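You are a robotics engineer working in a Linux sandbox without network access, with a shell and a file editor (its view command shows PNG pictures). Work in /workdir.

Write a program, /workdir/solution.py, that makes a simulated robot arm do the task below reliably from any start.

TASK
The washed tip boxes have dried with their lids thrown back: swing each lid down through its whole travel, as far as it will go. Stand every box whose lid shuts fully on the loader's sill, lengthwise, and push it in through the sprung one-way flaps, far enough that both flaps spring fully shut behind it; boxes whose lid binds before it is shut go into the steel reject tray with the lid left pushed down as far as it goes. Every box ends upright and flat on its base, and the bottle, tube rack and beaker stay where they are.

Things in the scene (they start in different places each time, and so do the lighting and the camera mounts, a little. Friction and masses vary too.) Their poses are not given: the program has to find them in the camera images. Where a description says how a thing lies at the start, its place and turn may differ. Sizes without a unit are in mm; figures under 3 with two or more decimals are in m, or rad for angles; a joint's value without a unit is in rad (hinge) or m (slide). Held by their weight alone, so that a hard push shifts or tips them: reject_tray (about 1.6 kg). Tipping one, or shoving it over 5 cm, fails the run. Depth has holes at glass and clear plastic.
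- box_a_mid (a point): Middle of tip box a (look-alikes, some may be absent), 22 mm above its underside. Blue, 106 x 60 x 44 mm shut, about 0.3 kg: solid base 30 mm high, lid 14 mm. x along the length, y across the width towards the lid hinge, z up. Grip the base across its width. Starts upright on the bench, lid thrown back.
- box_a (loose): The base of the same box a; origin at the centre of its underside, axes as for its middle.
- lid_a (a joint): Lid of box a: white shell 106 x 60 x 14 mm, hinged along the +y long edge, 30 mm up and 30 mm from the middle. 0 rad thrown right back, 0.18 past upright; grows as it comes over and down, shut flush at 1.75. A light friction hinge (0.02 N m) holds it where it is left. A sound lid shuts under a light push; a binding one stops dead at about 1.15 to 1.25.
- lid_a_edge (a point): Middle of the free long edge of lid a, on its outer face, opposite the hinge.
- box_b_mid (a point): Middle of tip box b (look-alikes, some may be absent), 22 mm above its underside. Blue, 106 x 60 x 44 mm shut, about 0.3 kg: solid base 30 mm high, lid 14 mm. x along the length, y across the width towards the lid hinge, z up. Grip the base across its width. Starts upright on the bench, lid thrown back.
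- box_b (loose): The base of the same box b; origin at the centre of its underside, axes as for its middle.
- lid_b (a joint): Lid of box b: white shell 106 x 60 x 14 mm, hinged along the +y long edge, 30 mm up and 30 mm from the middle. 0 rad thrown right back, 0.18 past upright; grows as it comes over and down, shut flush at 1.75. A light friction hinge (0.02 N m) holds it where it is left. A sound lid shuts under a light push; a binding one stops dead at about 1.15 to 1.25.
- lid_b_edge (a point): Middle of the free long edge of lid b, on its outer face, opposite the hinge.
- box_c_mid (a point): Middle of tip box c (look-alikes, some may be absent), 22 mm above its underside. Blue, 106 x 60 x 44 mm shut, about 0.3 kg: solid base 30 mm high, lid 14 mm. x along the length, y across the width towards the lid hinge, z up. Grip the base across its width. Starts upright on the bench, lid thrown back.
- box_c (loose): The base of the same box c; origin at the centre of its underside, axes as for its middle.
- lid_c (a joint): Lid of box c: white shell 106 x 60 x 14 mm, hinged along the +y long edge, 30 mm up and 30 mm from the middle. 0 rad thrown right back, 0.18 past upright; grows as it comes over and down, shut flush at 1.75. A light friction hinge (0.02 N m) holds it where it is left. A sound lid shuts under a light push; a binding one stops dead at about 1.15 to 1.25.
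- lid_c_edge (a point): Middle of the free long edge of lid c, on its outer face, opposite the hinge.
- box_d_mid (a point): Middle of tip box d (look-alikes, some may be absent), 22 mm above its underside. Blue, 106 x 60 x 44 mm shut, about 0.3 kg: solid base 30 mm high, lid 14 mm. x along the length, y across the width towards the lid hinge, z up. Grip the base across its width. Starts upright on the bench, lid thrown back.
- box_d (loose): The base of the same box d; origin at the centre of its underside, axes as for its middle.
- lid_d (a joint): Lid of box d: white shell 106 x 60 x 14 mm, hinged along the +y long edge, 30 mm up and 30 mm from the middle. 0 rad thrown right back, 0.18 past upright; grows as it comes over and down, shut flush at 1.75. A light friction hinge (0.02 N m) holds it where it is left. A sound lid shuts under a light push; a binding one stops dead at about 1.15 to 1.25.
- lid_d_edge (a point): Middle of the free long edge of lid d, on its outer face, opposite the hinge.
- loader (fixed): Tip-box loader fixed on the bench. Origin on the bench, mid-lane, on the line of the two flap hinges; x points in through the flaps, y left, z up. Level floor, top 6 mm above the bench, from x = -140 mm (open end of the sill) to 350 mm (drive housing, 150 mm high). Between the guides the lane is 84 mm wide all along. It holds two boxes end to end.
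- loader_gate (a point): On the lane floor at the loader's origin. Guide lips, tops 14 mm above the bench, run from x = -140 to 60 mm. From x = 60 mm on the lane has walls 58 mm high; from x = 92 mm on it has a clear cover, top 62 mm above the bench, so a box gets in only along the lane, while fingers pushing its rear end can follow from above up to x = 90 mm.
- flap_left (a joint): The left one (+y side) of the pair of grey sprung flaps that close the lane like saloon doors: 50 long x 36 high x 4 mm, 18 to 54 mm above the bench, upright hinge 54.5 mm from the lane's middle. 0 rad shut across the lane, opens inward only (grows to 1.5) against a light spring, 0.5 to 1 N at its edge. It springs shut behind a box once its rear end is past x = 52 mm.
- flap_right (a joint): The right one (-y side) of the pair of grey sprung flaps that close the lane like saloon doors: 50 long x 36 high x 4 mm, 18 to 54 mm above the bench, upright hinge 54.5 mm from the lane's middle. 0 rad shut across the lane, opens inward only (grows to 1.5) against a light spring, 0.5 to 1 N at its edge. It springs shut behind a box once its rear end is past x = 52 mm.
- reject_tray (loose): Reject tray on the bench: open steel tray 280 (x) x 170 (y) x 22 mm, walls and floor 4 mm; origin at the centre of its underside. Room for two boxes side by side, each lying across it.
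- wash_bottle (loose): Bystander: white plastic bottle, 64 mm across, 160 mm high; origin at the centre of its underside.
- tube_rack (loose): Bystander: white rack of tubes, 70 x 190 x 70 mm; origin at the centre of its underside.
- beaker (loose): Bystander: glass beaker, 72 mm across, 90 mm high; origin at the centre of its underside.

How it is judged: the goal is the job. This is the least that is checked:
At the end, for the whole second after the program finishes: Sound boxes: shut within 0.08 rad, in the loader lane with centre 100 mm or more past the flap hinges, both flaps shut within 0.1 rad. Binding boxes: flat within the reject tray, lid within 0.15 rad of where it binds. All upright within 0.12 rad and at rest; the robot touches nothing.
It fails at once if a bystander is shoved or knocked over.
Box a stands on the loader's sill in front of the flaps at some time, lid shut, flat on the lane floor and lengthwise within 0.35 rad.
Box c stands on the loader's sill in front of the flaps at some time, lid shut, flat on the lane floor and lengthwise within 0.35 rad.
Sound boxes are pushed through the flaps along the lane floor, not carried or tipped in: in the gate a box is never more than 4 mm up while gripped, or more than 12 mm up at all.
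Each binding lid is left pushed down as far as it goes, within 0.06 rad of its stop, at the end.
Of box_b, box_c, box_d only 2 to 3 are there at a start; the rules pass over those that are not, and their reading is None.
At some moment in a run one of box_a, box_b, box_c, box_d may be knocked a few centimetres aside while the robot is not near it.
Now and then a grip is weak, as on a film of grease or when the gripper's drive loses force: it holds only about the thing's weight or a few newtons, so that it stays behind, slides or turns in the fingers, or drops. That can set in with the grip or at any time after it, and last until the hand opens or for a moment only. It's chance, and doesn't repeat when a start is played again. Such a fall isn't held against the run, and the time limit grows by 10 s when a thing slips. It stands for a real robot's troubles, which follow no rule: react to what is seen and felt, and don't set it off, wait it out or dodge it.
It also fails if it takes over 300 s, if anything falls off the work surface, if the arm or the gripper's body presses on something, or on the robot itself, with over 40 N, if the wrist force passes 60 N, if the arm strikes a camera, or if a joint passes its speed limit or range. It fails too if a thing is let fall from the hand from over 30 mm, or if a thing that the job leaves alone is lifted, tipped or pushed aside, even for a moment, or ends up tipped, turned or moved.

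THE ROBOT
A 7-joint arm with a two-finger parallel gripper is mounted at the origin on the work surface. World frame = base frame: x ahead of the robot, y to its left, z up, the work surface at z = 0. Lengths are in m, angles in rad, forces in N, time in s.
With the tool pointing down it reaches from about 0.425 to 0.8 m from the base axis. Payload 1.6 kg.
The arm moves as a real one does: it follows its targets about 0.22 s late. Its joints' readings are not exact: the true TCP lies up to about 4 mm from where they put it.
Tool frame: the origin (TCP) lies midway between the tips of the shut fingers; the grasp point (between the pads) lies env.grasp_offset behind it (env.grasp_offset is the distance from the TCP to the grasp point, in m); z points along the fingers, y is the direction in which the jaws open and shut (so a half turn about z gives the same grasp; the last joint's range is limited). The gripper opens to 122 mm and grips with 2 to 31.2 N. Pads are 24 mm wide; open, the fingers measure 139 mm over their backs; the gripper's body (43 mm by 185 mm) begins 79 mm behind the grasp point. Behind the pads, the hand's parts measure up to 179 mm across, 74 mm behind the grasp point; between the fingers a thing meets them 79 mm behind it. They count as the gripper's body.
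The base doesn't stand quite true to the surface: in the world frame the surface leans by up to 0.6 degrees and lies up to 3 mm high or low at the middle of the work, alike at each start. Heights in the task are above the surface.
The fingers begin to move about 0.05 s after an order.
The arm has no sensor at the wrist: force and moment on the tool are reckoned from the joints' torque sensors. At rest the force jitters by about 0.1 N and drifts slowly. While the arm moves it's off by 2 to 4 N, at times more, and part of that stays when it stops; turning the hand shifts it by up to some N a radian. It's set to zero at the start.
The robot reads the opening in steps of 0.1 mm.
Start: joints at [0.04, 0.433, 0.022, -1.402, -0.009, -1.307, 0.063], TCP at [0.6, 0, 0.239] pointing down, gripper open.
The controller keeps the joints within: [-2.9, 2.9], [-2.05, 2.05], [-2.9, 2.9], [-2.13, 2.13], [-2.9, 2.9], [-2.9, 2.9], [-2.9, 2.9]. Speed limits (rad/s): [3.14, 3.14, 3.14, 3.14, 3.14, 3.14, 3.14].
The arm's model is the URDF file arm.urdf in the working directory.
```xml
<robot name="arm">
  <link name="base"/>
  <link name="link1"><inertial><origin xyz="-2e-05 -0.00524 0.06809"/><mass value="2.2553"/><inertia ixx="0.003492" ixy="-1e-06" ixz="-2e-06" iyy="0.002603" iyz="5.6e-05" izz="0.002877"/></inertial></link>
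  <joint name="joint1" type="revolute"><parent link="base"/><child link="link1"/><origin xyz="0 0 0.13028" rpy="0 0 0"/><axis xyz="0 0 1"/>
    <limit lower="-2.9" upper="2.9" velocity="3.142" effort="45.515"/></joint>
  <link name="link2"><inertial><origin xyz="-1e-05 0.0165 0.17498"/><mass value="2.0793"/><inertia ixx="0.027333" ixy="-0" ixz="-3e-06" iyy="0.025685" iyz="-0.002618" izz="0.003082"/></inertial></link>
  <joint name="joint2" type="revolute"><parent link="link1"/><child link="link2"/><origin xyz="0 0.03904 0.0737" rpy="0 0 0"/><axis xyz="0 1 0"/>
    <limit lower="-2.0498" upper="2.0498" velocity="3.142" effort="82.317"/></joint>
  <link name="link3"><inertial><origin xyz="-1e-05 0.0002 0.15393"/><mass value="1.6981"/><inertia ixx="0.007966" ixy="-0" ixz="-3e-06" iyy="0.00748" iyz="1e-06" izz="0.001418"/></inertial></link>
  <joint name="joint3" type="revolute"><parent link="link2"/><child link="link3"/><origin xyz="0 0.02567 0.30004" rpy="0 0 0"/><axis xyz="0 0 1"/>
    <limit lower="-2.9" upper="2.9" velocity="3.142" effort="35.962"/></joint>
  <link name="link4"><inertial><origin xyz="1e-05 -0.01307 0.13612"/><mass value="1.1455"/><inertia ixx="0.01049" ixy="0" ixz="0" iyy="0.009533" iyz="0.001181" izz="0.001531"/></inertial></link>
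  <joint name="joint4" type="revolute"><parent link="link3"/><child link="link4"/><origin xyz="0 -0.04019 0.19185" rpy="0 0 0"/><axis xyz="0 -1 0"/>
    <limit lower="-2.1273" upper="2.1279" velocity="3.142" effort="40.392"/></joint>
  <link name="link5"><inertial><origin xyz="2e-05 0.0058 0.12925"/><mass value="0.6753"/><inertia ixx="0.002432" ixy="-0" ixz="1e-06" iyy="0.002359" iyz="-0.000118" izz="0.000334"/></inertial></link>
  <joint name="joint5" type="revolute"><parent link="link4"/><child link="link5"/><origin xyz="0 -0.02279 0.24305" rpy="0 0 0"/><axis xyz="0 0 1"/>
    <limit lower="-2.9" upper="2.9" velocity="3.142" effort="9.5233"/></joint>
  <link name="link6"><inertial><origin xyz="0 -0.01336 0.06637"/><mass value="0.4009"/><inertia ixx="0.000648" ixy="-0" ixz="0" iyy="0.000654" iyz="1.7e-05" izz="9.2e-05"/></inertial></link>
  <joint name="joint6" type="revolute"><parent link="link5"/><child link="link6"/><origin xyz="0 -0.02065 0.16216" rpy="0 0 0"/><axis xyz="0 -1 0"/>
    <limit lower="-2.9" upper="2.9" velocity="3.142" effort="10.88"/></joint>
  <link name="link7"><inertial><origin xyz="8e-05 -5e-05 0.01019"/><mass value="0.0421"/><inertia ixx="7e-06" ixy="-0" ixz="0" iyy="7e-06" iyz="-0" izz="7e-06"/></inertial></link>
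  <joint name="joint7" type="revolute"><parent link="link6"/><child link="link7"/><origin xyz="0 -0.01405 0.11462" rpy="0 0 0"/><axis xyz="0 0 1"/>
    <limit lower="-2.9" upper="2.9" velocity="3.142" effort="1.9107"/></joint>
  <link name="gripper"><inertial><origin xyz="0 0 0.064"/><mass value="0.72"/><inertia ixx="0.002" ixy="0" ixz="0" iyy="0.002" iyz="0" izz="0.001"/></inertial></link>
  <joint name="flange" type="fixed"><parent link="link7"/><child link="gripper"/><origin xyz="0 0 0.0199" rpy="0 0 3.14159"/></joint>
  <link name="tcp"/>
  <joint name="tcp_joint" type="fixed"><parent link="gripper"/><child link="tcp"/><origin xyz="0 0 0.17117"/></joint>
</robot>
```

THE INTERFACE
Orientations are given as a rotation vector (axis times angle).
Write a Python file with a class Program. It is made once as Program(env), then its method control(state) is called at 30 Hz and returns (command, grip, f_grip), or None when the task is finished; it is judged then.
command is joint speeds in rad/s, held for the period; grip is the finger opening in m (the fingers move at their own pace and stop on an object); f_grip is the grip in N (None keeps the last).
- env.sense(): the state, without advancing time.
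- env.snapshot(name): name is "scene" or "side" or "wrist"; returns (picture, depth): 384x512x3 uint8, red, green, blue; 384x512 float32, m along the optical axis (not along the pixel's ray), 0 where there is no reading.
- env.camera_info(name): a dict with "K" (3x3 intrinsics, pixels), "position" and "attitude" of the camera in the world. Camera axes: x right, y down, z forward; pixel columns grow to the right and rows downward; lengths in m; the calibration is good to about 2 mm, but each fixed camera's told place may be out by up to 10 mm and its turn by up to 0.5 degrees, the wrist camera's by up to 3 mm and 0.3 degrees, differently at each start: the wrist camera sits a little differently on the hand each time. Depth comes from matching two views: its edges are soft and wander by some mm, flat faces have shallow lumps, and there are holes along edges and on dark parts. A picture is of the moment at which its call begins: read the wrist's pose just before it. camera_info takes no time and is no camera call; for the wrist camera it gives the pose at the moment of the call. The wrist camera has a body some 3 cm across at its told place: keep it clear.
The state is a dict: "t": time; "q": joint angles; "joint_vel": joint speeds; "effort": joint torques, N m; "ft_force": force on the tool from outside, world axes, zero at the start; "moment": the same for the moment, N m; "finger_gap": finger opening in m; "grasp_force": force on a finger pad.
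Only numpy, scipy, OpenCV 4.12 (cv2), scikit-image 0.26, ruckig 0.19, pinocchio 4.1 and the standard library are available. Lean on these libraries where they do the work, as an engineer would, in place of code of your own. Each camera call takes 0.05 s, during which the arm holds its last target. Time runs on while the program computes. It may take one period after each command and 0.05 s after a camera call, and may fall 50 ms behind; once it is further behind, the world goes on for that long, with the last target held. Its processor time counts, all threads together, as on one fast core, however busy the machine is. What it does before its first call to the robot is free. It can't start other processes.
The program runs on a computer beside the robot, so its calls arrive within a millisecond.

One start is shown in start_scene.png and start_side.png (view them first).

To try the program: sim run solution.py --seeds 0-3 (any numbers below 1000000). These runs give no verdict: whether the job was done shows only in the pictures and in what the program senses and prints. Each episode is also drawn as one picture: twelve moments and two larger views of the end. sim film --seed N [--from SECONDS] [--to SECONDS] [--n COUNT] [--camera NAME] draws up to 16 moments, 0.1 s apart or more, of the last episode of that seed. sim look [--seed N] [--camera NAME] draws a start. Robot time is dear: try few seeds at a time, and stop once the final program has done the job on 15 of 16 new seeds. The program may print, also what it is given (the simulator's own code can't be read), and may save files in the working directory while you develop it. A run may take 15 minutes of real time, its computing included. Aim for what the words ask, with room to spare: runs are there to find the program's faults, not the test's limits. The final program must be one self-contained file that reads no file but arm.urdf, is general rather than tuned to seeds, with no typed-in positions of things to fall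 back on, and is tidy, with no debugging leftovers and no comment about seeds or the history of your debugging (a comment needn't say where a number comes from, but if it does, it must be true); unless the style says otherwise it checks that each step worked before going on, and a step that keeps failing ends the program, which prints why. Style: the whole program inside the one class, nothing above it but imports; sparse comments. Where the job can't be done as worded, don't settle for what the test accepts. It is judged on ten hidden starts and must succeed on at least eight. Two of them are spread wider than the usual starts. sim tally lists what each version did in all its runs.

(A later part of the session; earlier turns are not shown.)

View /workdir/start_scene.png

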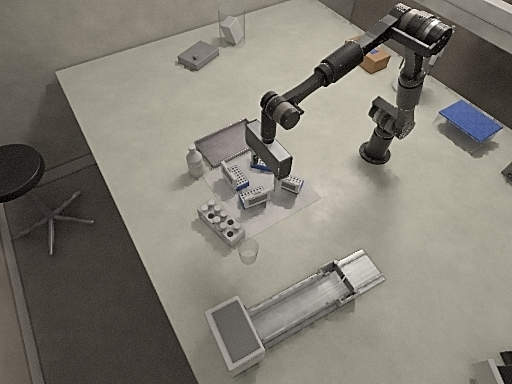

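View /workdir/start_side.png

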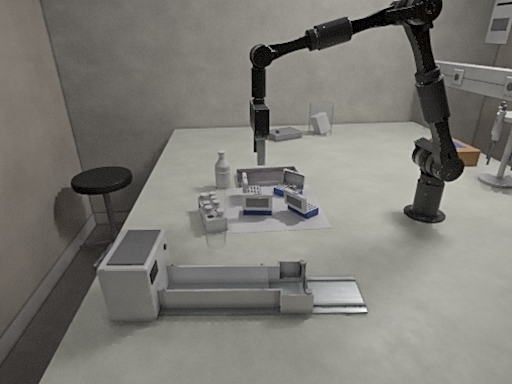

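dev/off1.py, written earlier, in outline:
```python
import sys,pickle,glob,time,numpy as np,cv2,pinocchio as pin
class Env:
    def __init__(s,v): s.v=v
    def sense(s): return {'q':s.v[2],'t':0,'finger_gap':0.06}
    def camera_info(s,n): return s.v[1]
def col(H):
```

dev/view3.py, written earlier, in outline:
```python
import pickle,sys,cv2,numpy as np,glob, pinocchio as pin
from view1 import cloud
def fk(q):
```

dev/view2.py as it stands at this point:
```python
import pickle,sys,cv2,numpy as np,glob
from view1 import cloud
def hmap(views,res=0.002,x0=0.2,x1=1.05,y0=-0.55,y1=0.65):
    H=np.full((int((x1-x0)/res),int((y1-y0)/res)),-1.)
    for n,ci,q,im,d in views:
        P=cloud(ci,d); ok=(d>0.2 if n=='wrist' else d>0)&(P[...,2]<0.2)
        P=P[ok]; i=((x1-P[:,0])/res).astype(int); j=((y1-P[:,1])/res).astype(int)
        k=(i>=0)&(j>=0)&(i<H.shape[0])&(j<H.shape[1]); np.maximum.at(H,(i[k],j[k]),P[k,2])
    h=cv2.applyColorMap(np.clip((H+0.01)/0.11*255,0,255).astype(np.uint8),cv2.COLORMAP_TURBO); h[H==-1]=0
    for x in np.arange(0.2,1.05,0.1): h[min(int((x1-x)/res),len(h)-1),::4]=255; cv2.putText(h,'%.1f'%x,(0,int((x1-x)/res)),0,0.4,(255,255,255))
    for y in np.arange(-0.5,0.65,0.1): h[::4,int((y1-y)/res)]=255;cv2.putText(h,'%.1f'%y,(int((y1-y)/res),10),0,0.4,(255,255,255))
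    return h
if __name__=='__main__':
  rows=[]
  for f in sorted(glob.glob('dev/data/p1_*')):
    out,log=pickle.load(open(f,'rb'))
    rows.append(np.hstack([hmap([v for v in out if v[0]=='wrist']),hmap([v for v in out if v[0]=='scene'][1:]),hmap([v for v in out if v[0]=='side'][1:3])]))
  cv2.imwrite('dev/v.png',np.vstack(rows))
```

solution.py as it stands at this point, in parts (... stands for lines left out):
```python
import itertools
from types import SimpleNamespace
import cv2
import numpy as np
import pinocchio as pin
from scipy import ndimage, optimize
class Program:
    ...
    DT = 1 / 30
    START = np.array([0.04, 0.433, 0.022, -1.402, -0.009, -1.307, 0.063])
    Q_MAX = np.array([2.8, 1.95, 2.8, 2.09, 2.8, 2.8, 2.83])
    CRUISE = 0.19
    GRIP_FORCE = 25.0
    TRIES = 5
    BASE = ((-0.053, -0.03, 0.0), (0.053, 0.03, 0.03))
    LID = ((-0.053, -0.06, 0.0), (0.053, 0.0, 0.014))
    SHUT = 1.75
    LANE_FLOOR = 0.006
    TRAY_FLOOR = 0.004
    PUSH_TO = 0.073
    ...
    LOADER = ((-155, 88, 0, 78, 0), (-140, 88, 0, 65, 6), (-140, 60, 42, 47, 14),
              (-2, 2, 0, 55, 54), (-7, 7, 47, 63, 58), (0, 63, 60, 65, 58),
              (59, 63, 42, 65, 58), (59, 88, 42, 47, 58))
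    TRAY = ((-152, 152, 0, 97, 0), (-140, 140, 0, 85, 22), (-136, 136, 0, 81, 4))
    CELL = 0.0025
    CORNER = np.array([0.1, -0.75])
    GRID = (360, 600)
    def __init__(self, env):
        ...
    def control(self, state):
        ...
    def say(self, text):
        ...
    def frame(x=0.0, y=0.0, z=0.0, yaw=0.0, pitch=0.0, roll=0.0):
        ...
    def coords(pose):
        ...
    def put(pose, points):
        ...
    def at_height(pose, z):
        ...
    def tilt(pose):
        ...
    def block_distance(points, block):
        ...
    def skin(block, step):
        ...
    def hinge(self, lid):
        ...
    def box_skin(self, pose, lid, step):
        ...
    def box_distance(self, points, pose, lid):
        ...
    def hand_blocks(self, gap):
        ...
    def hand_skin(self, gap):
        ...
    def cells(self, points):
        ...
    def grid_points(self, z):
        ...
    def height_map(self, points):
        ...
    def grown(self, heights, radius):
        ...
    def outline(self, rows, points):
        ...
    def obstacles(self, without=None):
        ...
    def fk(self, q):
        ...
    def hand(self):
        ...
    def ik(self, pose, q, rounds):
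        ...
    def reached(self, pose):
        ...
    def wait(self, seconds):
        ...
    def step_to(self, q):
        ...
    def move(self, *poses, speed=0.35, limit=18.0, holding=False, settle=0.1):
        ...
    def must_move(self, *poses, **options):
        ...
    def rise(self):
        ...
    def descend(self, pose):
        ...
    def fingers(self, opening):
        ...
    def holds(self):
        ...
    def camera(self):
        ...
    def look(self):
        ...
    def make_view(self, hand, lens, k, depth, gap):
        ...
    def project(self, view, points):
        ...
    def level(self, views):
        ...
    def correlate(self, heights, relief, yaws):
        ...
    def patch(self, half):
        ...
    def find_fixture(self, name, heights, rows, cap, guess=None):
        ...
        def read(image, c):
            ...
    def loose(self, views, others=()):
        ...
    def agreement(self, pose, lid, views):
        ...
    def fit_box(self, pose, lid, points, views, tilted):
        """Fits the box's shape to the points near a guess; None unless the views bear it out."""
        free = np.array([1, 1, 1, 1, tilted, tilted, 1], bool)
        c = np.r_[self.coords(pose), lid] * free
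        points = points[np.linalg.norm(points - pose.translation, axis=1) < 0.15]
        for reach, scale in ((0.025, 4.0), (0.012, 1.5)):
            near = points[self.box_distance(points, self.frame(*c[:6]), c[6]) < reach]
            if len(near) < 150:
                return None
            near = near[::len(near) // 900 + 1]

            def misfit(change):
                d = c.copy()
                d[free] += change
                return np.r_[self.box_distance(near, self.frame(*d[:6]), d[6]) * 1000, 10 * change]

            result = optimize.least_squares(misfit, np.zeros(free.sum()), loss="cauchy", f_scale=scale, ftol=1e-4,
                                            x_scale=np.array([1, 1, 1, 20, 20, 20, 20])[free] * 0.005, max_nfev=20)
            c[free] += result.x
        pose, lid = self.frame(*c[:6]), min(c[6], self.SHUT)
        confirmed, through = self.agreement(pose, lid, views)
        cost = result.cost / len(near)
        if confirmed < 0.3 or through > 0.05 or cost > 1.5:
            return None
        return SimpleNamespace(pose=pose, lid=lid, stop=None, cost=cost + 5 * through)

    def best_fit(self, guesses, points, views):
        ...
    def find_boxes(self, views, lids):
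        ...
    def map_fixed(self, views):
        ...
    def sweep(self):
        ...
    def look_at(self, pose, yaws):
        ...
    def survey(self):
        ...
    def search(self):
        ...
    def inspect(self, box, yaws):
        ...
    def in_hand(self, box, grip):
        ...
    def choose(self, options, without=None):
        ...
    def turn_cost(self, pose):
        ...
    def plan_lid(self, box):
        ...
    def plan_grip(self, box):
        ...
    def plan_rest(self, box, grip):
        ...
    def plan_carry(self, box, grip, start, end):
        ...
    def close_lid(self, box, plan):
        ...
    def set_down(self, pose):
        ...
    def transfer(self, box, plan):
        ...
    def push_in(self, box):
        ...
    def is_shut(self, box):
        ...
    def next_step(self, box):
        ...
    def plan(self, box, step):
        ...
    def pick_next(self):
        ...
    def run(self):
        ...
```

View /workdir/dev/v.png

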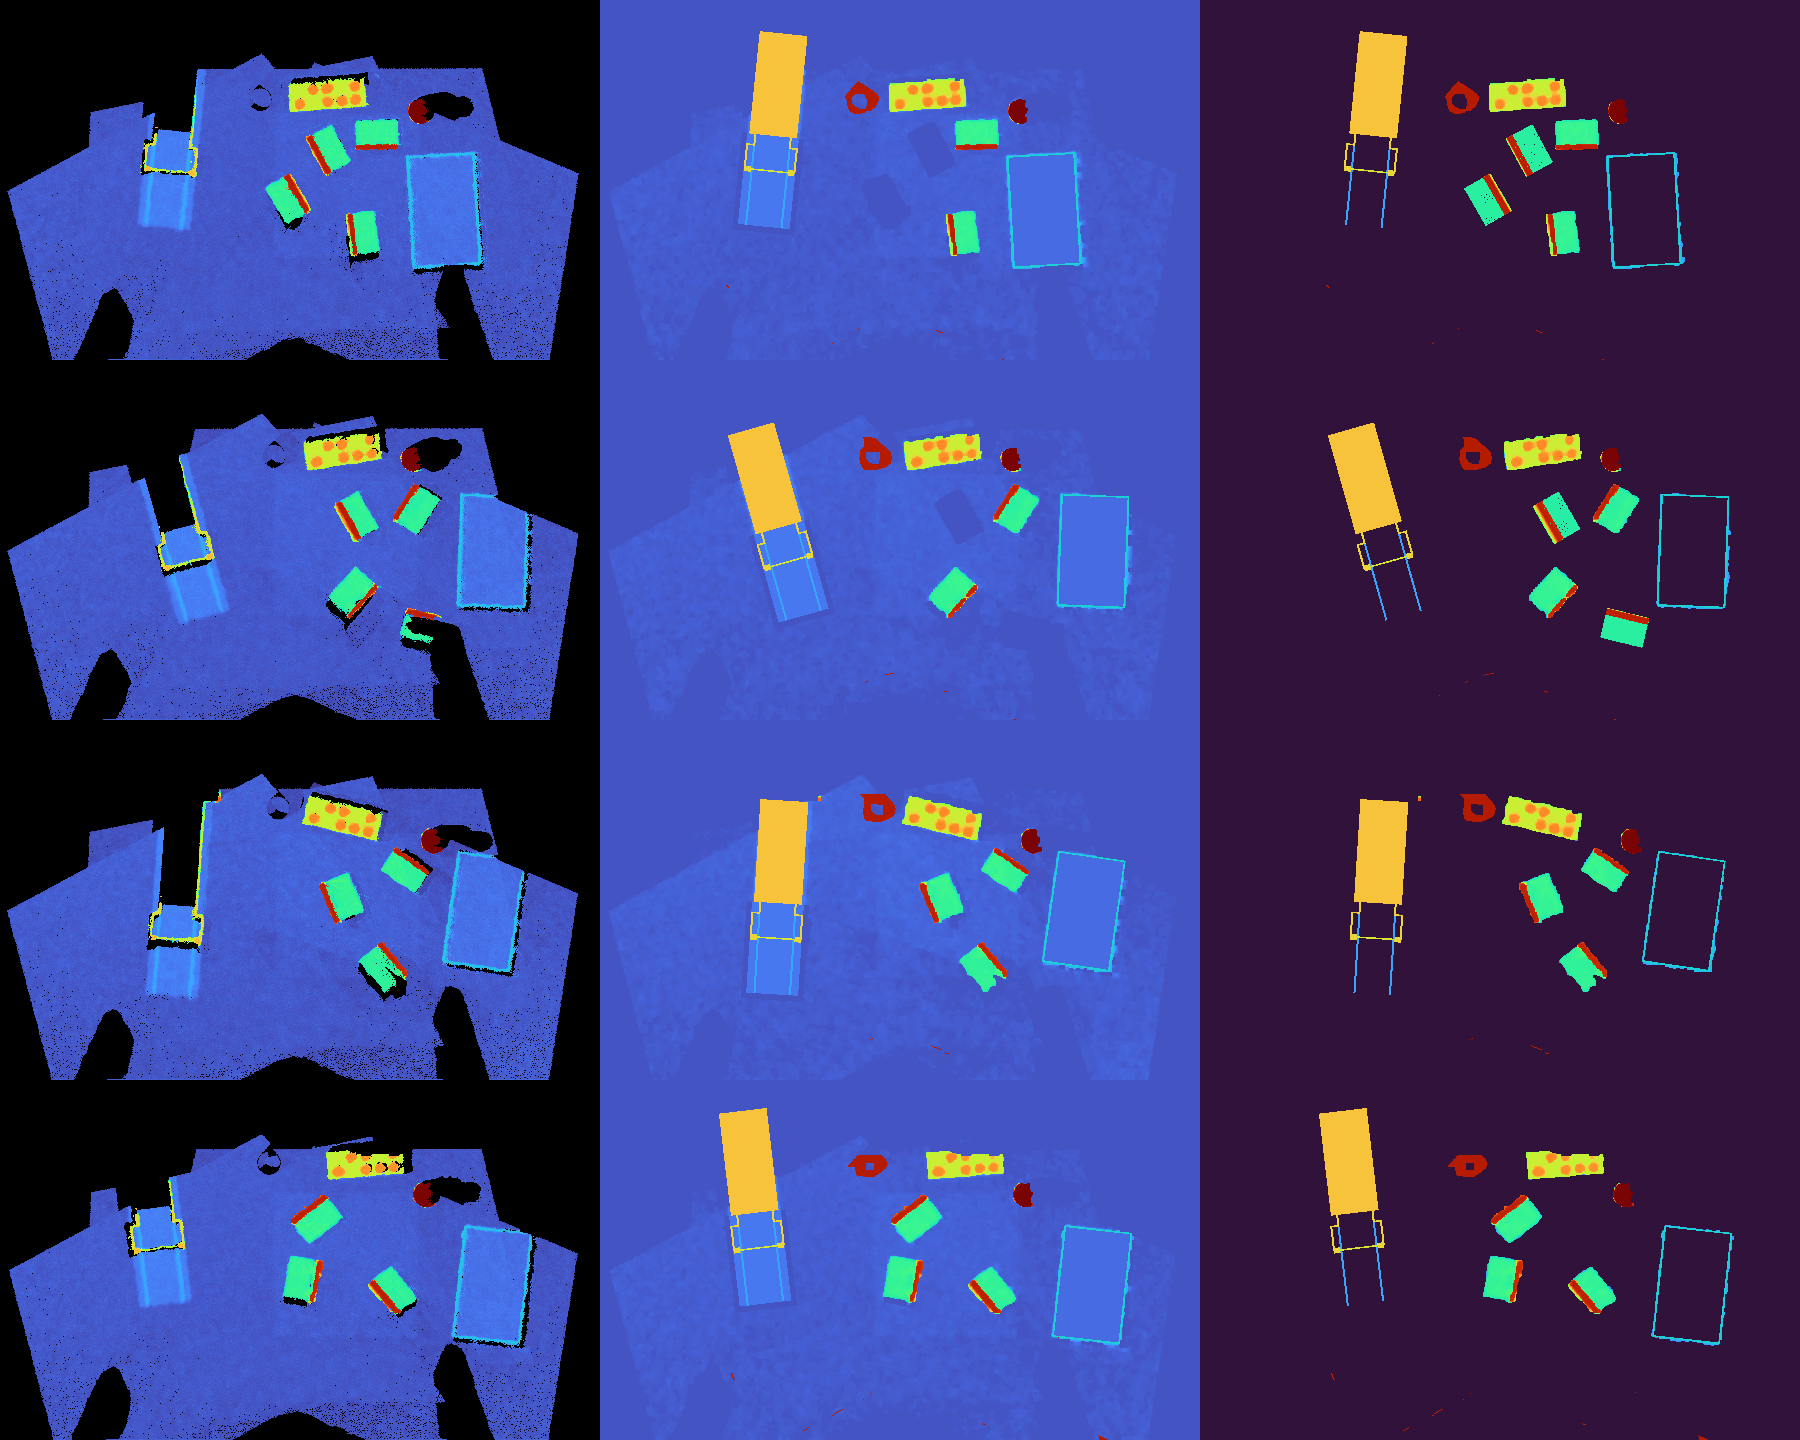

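```bash
cd /workdir; cat > dev/off2.py <<'E'
from off1 import *
from view3 import scat
import solution,inspect,textwrap
src=open('solution.py').read().replace("if confirmed < 0.3 or through > 0.05 or cost > 1.5:","if confirmed < 0.4 or through > 0.2:")
ns={};exec(src,ns);Program=ns['Program']
rows=[]
for fn in sorted(glob.glob('dev/data/p1_*'))[:3]:
    out,log=pickle.load(open(fn,'rb')); W=[v for v in out if v[0]=='wrist']
    e=Env(W[0]); p=Program(e)
    def mk(v):
        e.v=v; return p.make_view(p.fk(v[2]),*p.camera(),v[4],0.122)
    views=[mk(W[i]) for i in (0,1,2,3,4,5)]; p.level(views)
    bs=p.find_boxes(views,[0.0]); ims=[]
    for b in bs[:3]:
        print(p.coords(b.pose),b.lid,b.cost,p.agreement(b.pose,b.lid,views))
        P=np.vstack([p.put(b.pose.inverse(),v.points) for v in views])*1000; C=np.vstack([np.tile([(255,0,0),(0,160,0),(0,0,255),(200,0,200),(0,160,200),(100,100,100)][i],(len(v.points),1)) for i,v in enumerate(views)])
        M=p.box_skin(pin.SE3.Identity(),b.lid,0.001)[0]*1000; M=M[abs(M[:,0]-0.5)<0.1]
        k=(abs(P[:,0])<45)&(abs(P[:,1])<70); 
        ims.append(scat(np.r_[P[k,1],M[:,1]],np.r_[P[k,2],M[:,2]],np.vstack([C[k],M*0]),(-50,70),(-10,100),5))
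    while len(ims)<3: ims.append(ims[0]*0)
    rows.append(np.hstack(ims))
cv2.imwrite('dev/v.png',np.vstack(rows))
E
OMP_NUM_THREADS=1 OPENBLAS_NUM_THREADS=1 python dev/off2.py
```

View /workdir/dev/v.png

```text
[ 0.6671 -0.1948  0.0004  1.5851 -0.      0.    ] 0.15147702685271336 0.6853815125467939 (np.float64(0.8939670932358318), np.float64(0.05415860735009671))
[ 0.4143 -0.1671  0.0003  0.1143 -0.      0.    ] 0.2670558052707686 1.0180616619198912 (np.float64(0.7156133828996283), np.float64(0.10672853828306264))
[ 0.6252 -0.08    0.0004  0.5015 -0.      0.    ] 0.263422142286368 0.6877398227638427 (np.float64(0.7675753228120517), np.float64(0.04804270462633452))
[ 0.4215 -0.1253  0.0006  2.4111 -0.      0.    ] 0.14296007861808474 0.8553911584186822 (np.float64(0.912568306010929), np.float64(0.052930056710775046))
[ 0.6207 -0.3     0.     -0.5635  0.      0.    ] 0.11995472908875728 0.5093812960607408 (np.float64(0.6589147286821705), np.float64(0.016203703703703703))
[ 0.6083 -0.1472  0.0002  0.532  -0.      0.    ] 0.4068997008255272 0.7096970723726697 (np.float64(0.7280966767371602), np.float64(0.054901960784313725))
[ 0.5566 -0.1157  0.0003  0.397  -0.      0.    ] 0.09788441022139581 0.9433921728641463 (np.float64(0.7596795727636849), np.float64(0.07779578606158834))
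[ 0.3686 -0.2002  0.0004 -2.4759  0.      0.    ] 0.00276660002612851 1.082795008135469 (np.float64(0.7821782178217822), np.float64(0.11977715877437325))
[ 0.6116 -0.2593  0.0006 -2.1618  0.      0.    ] 0.08259711591032541 1.4936815477667427 (np.float64(0.7806841046277666), np.float64(0.19166666666666668))
```

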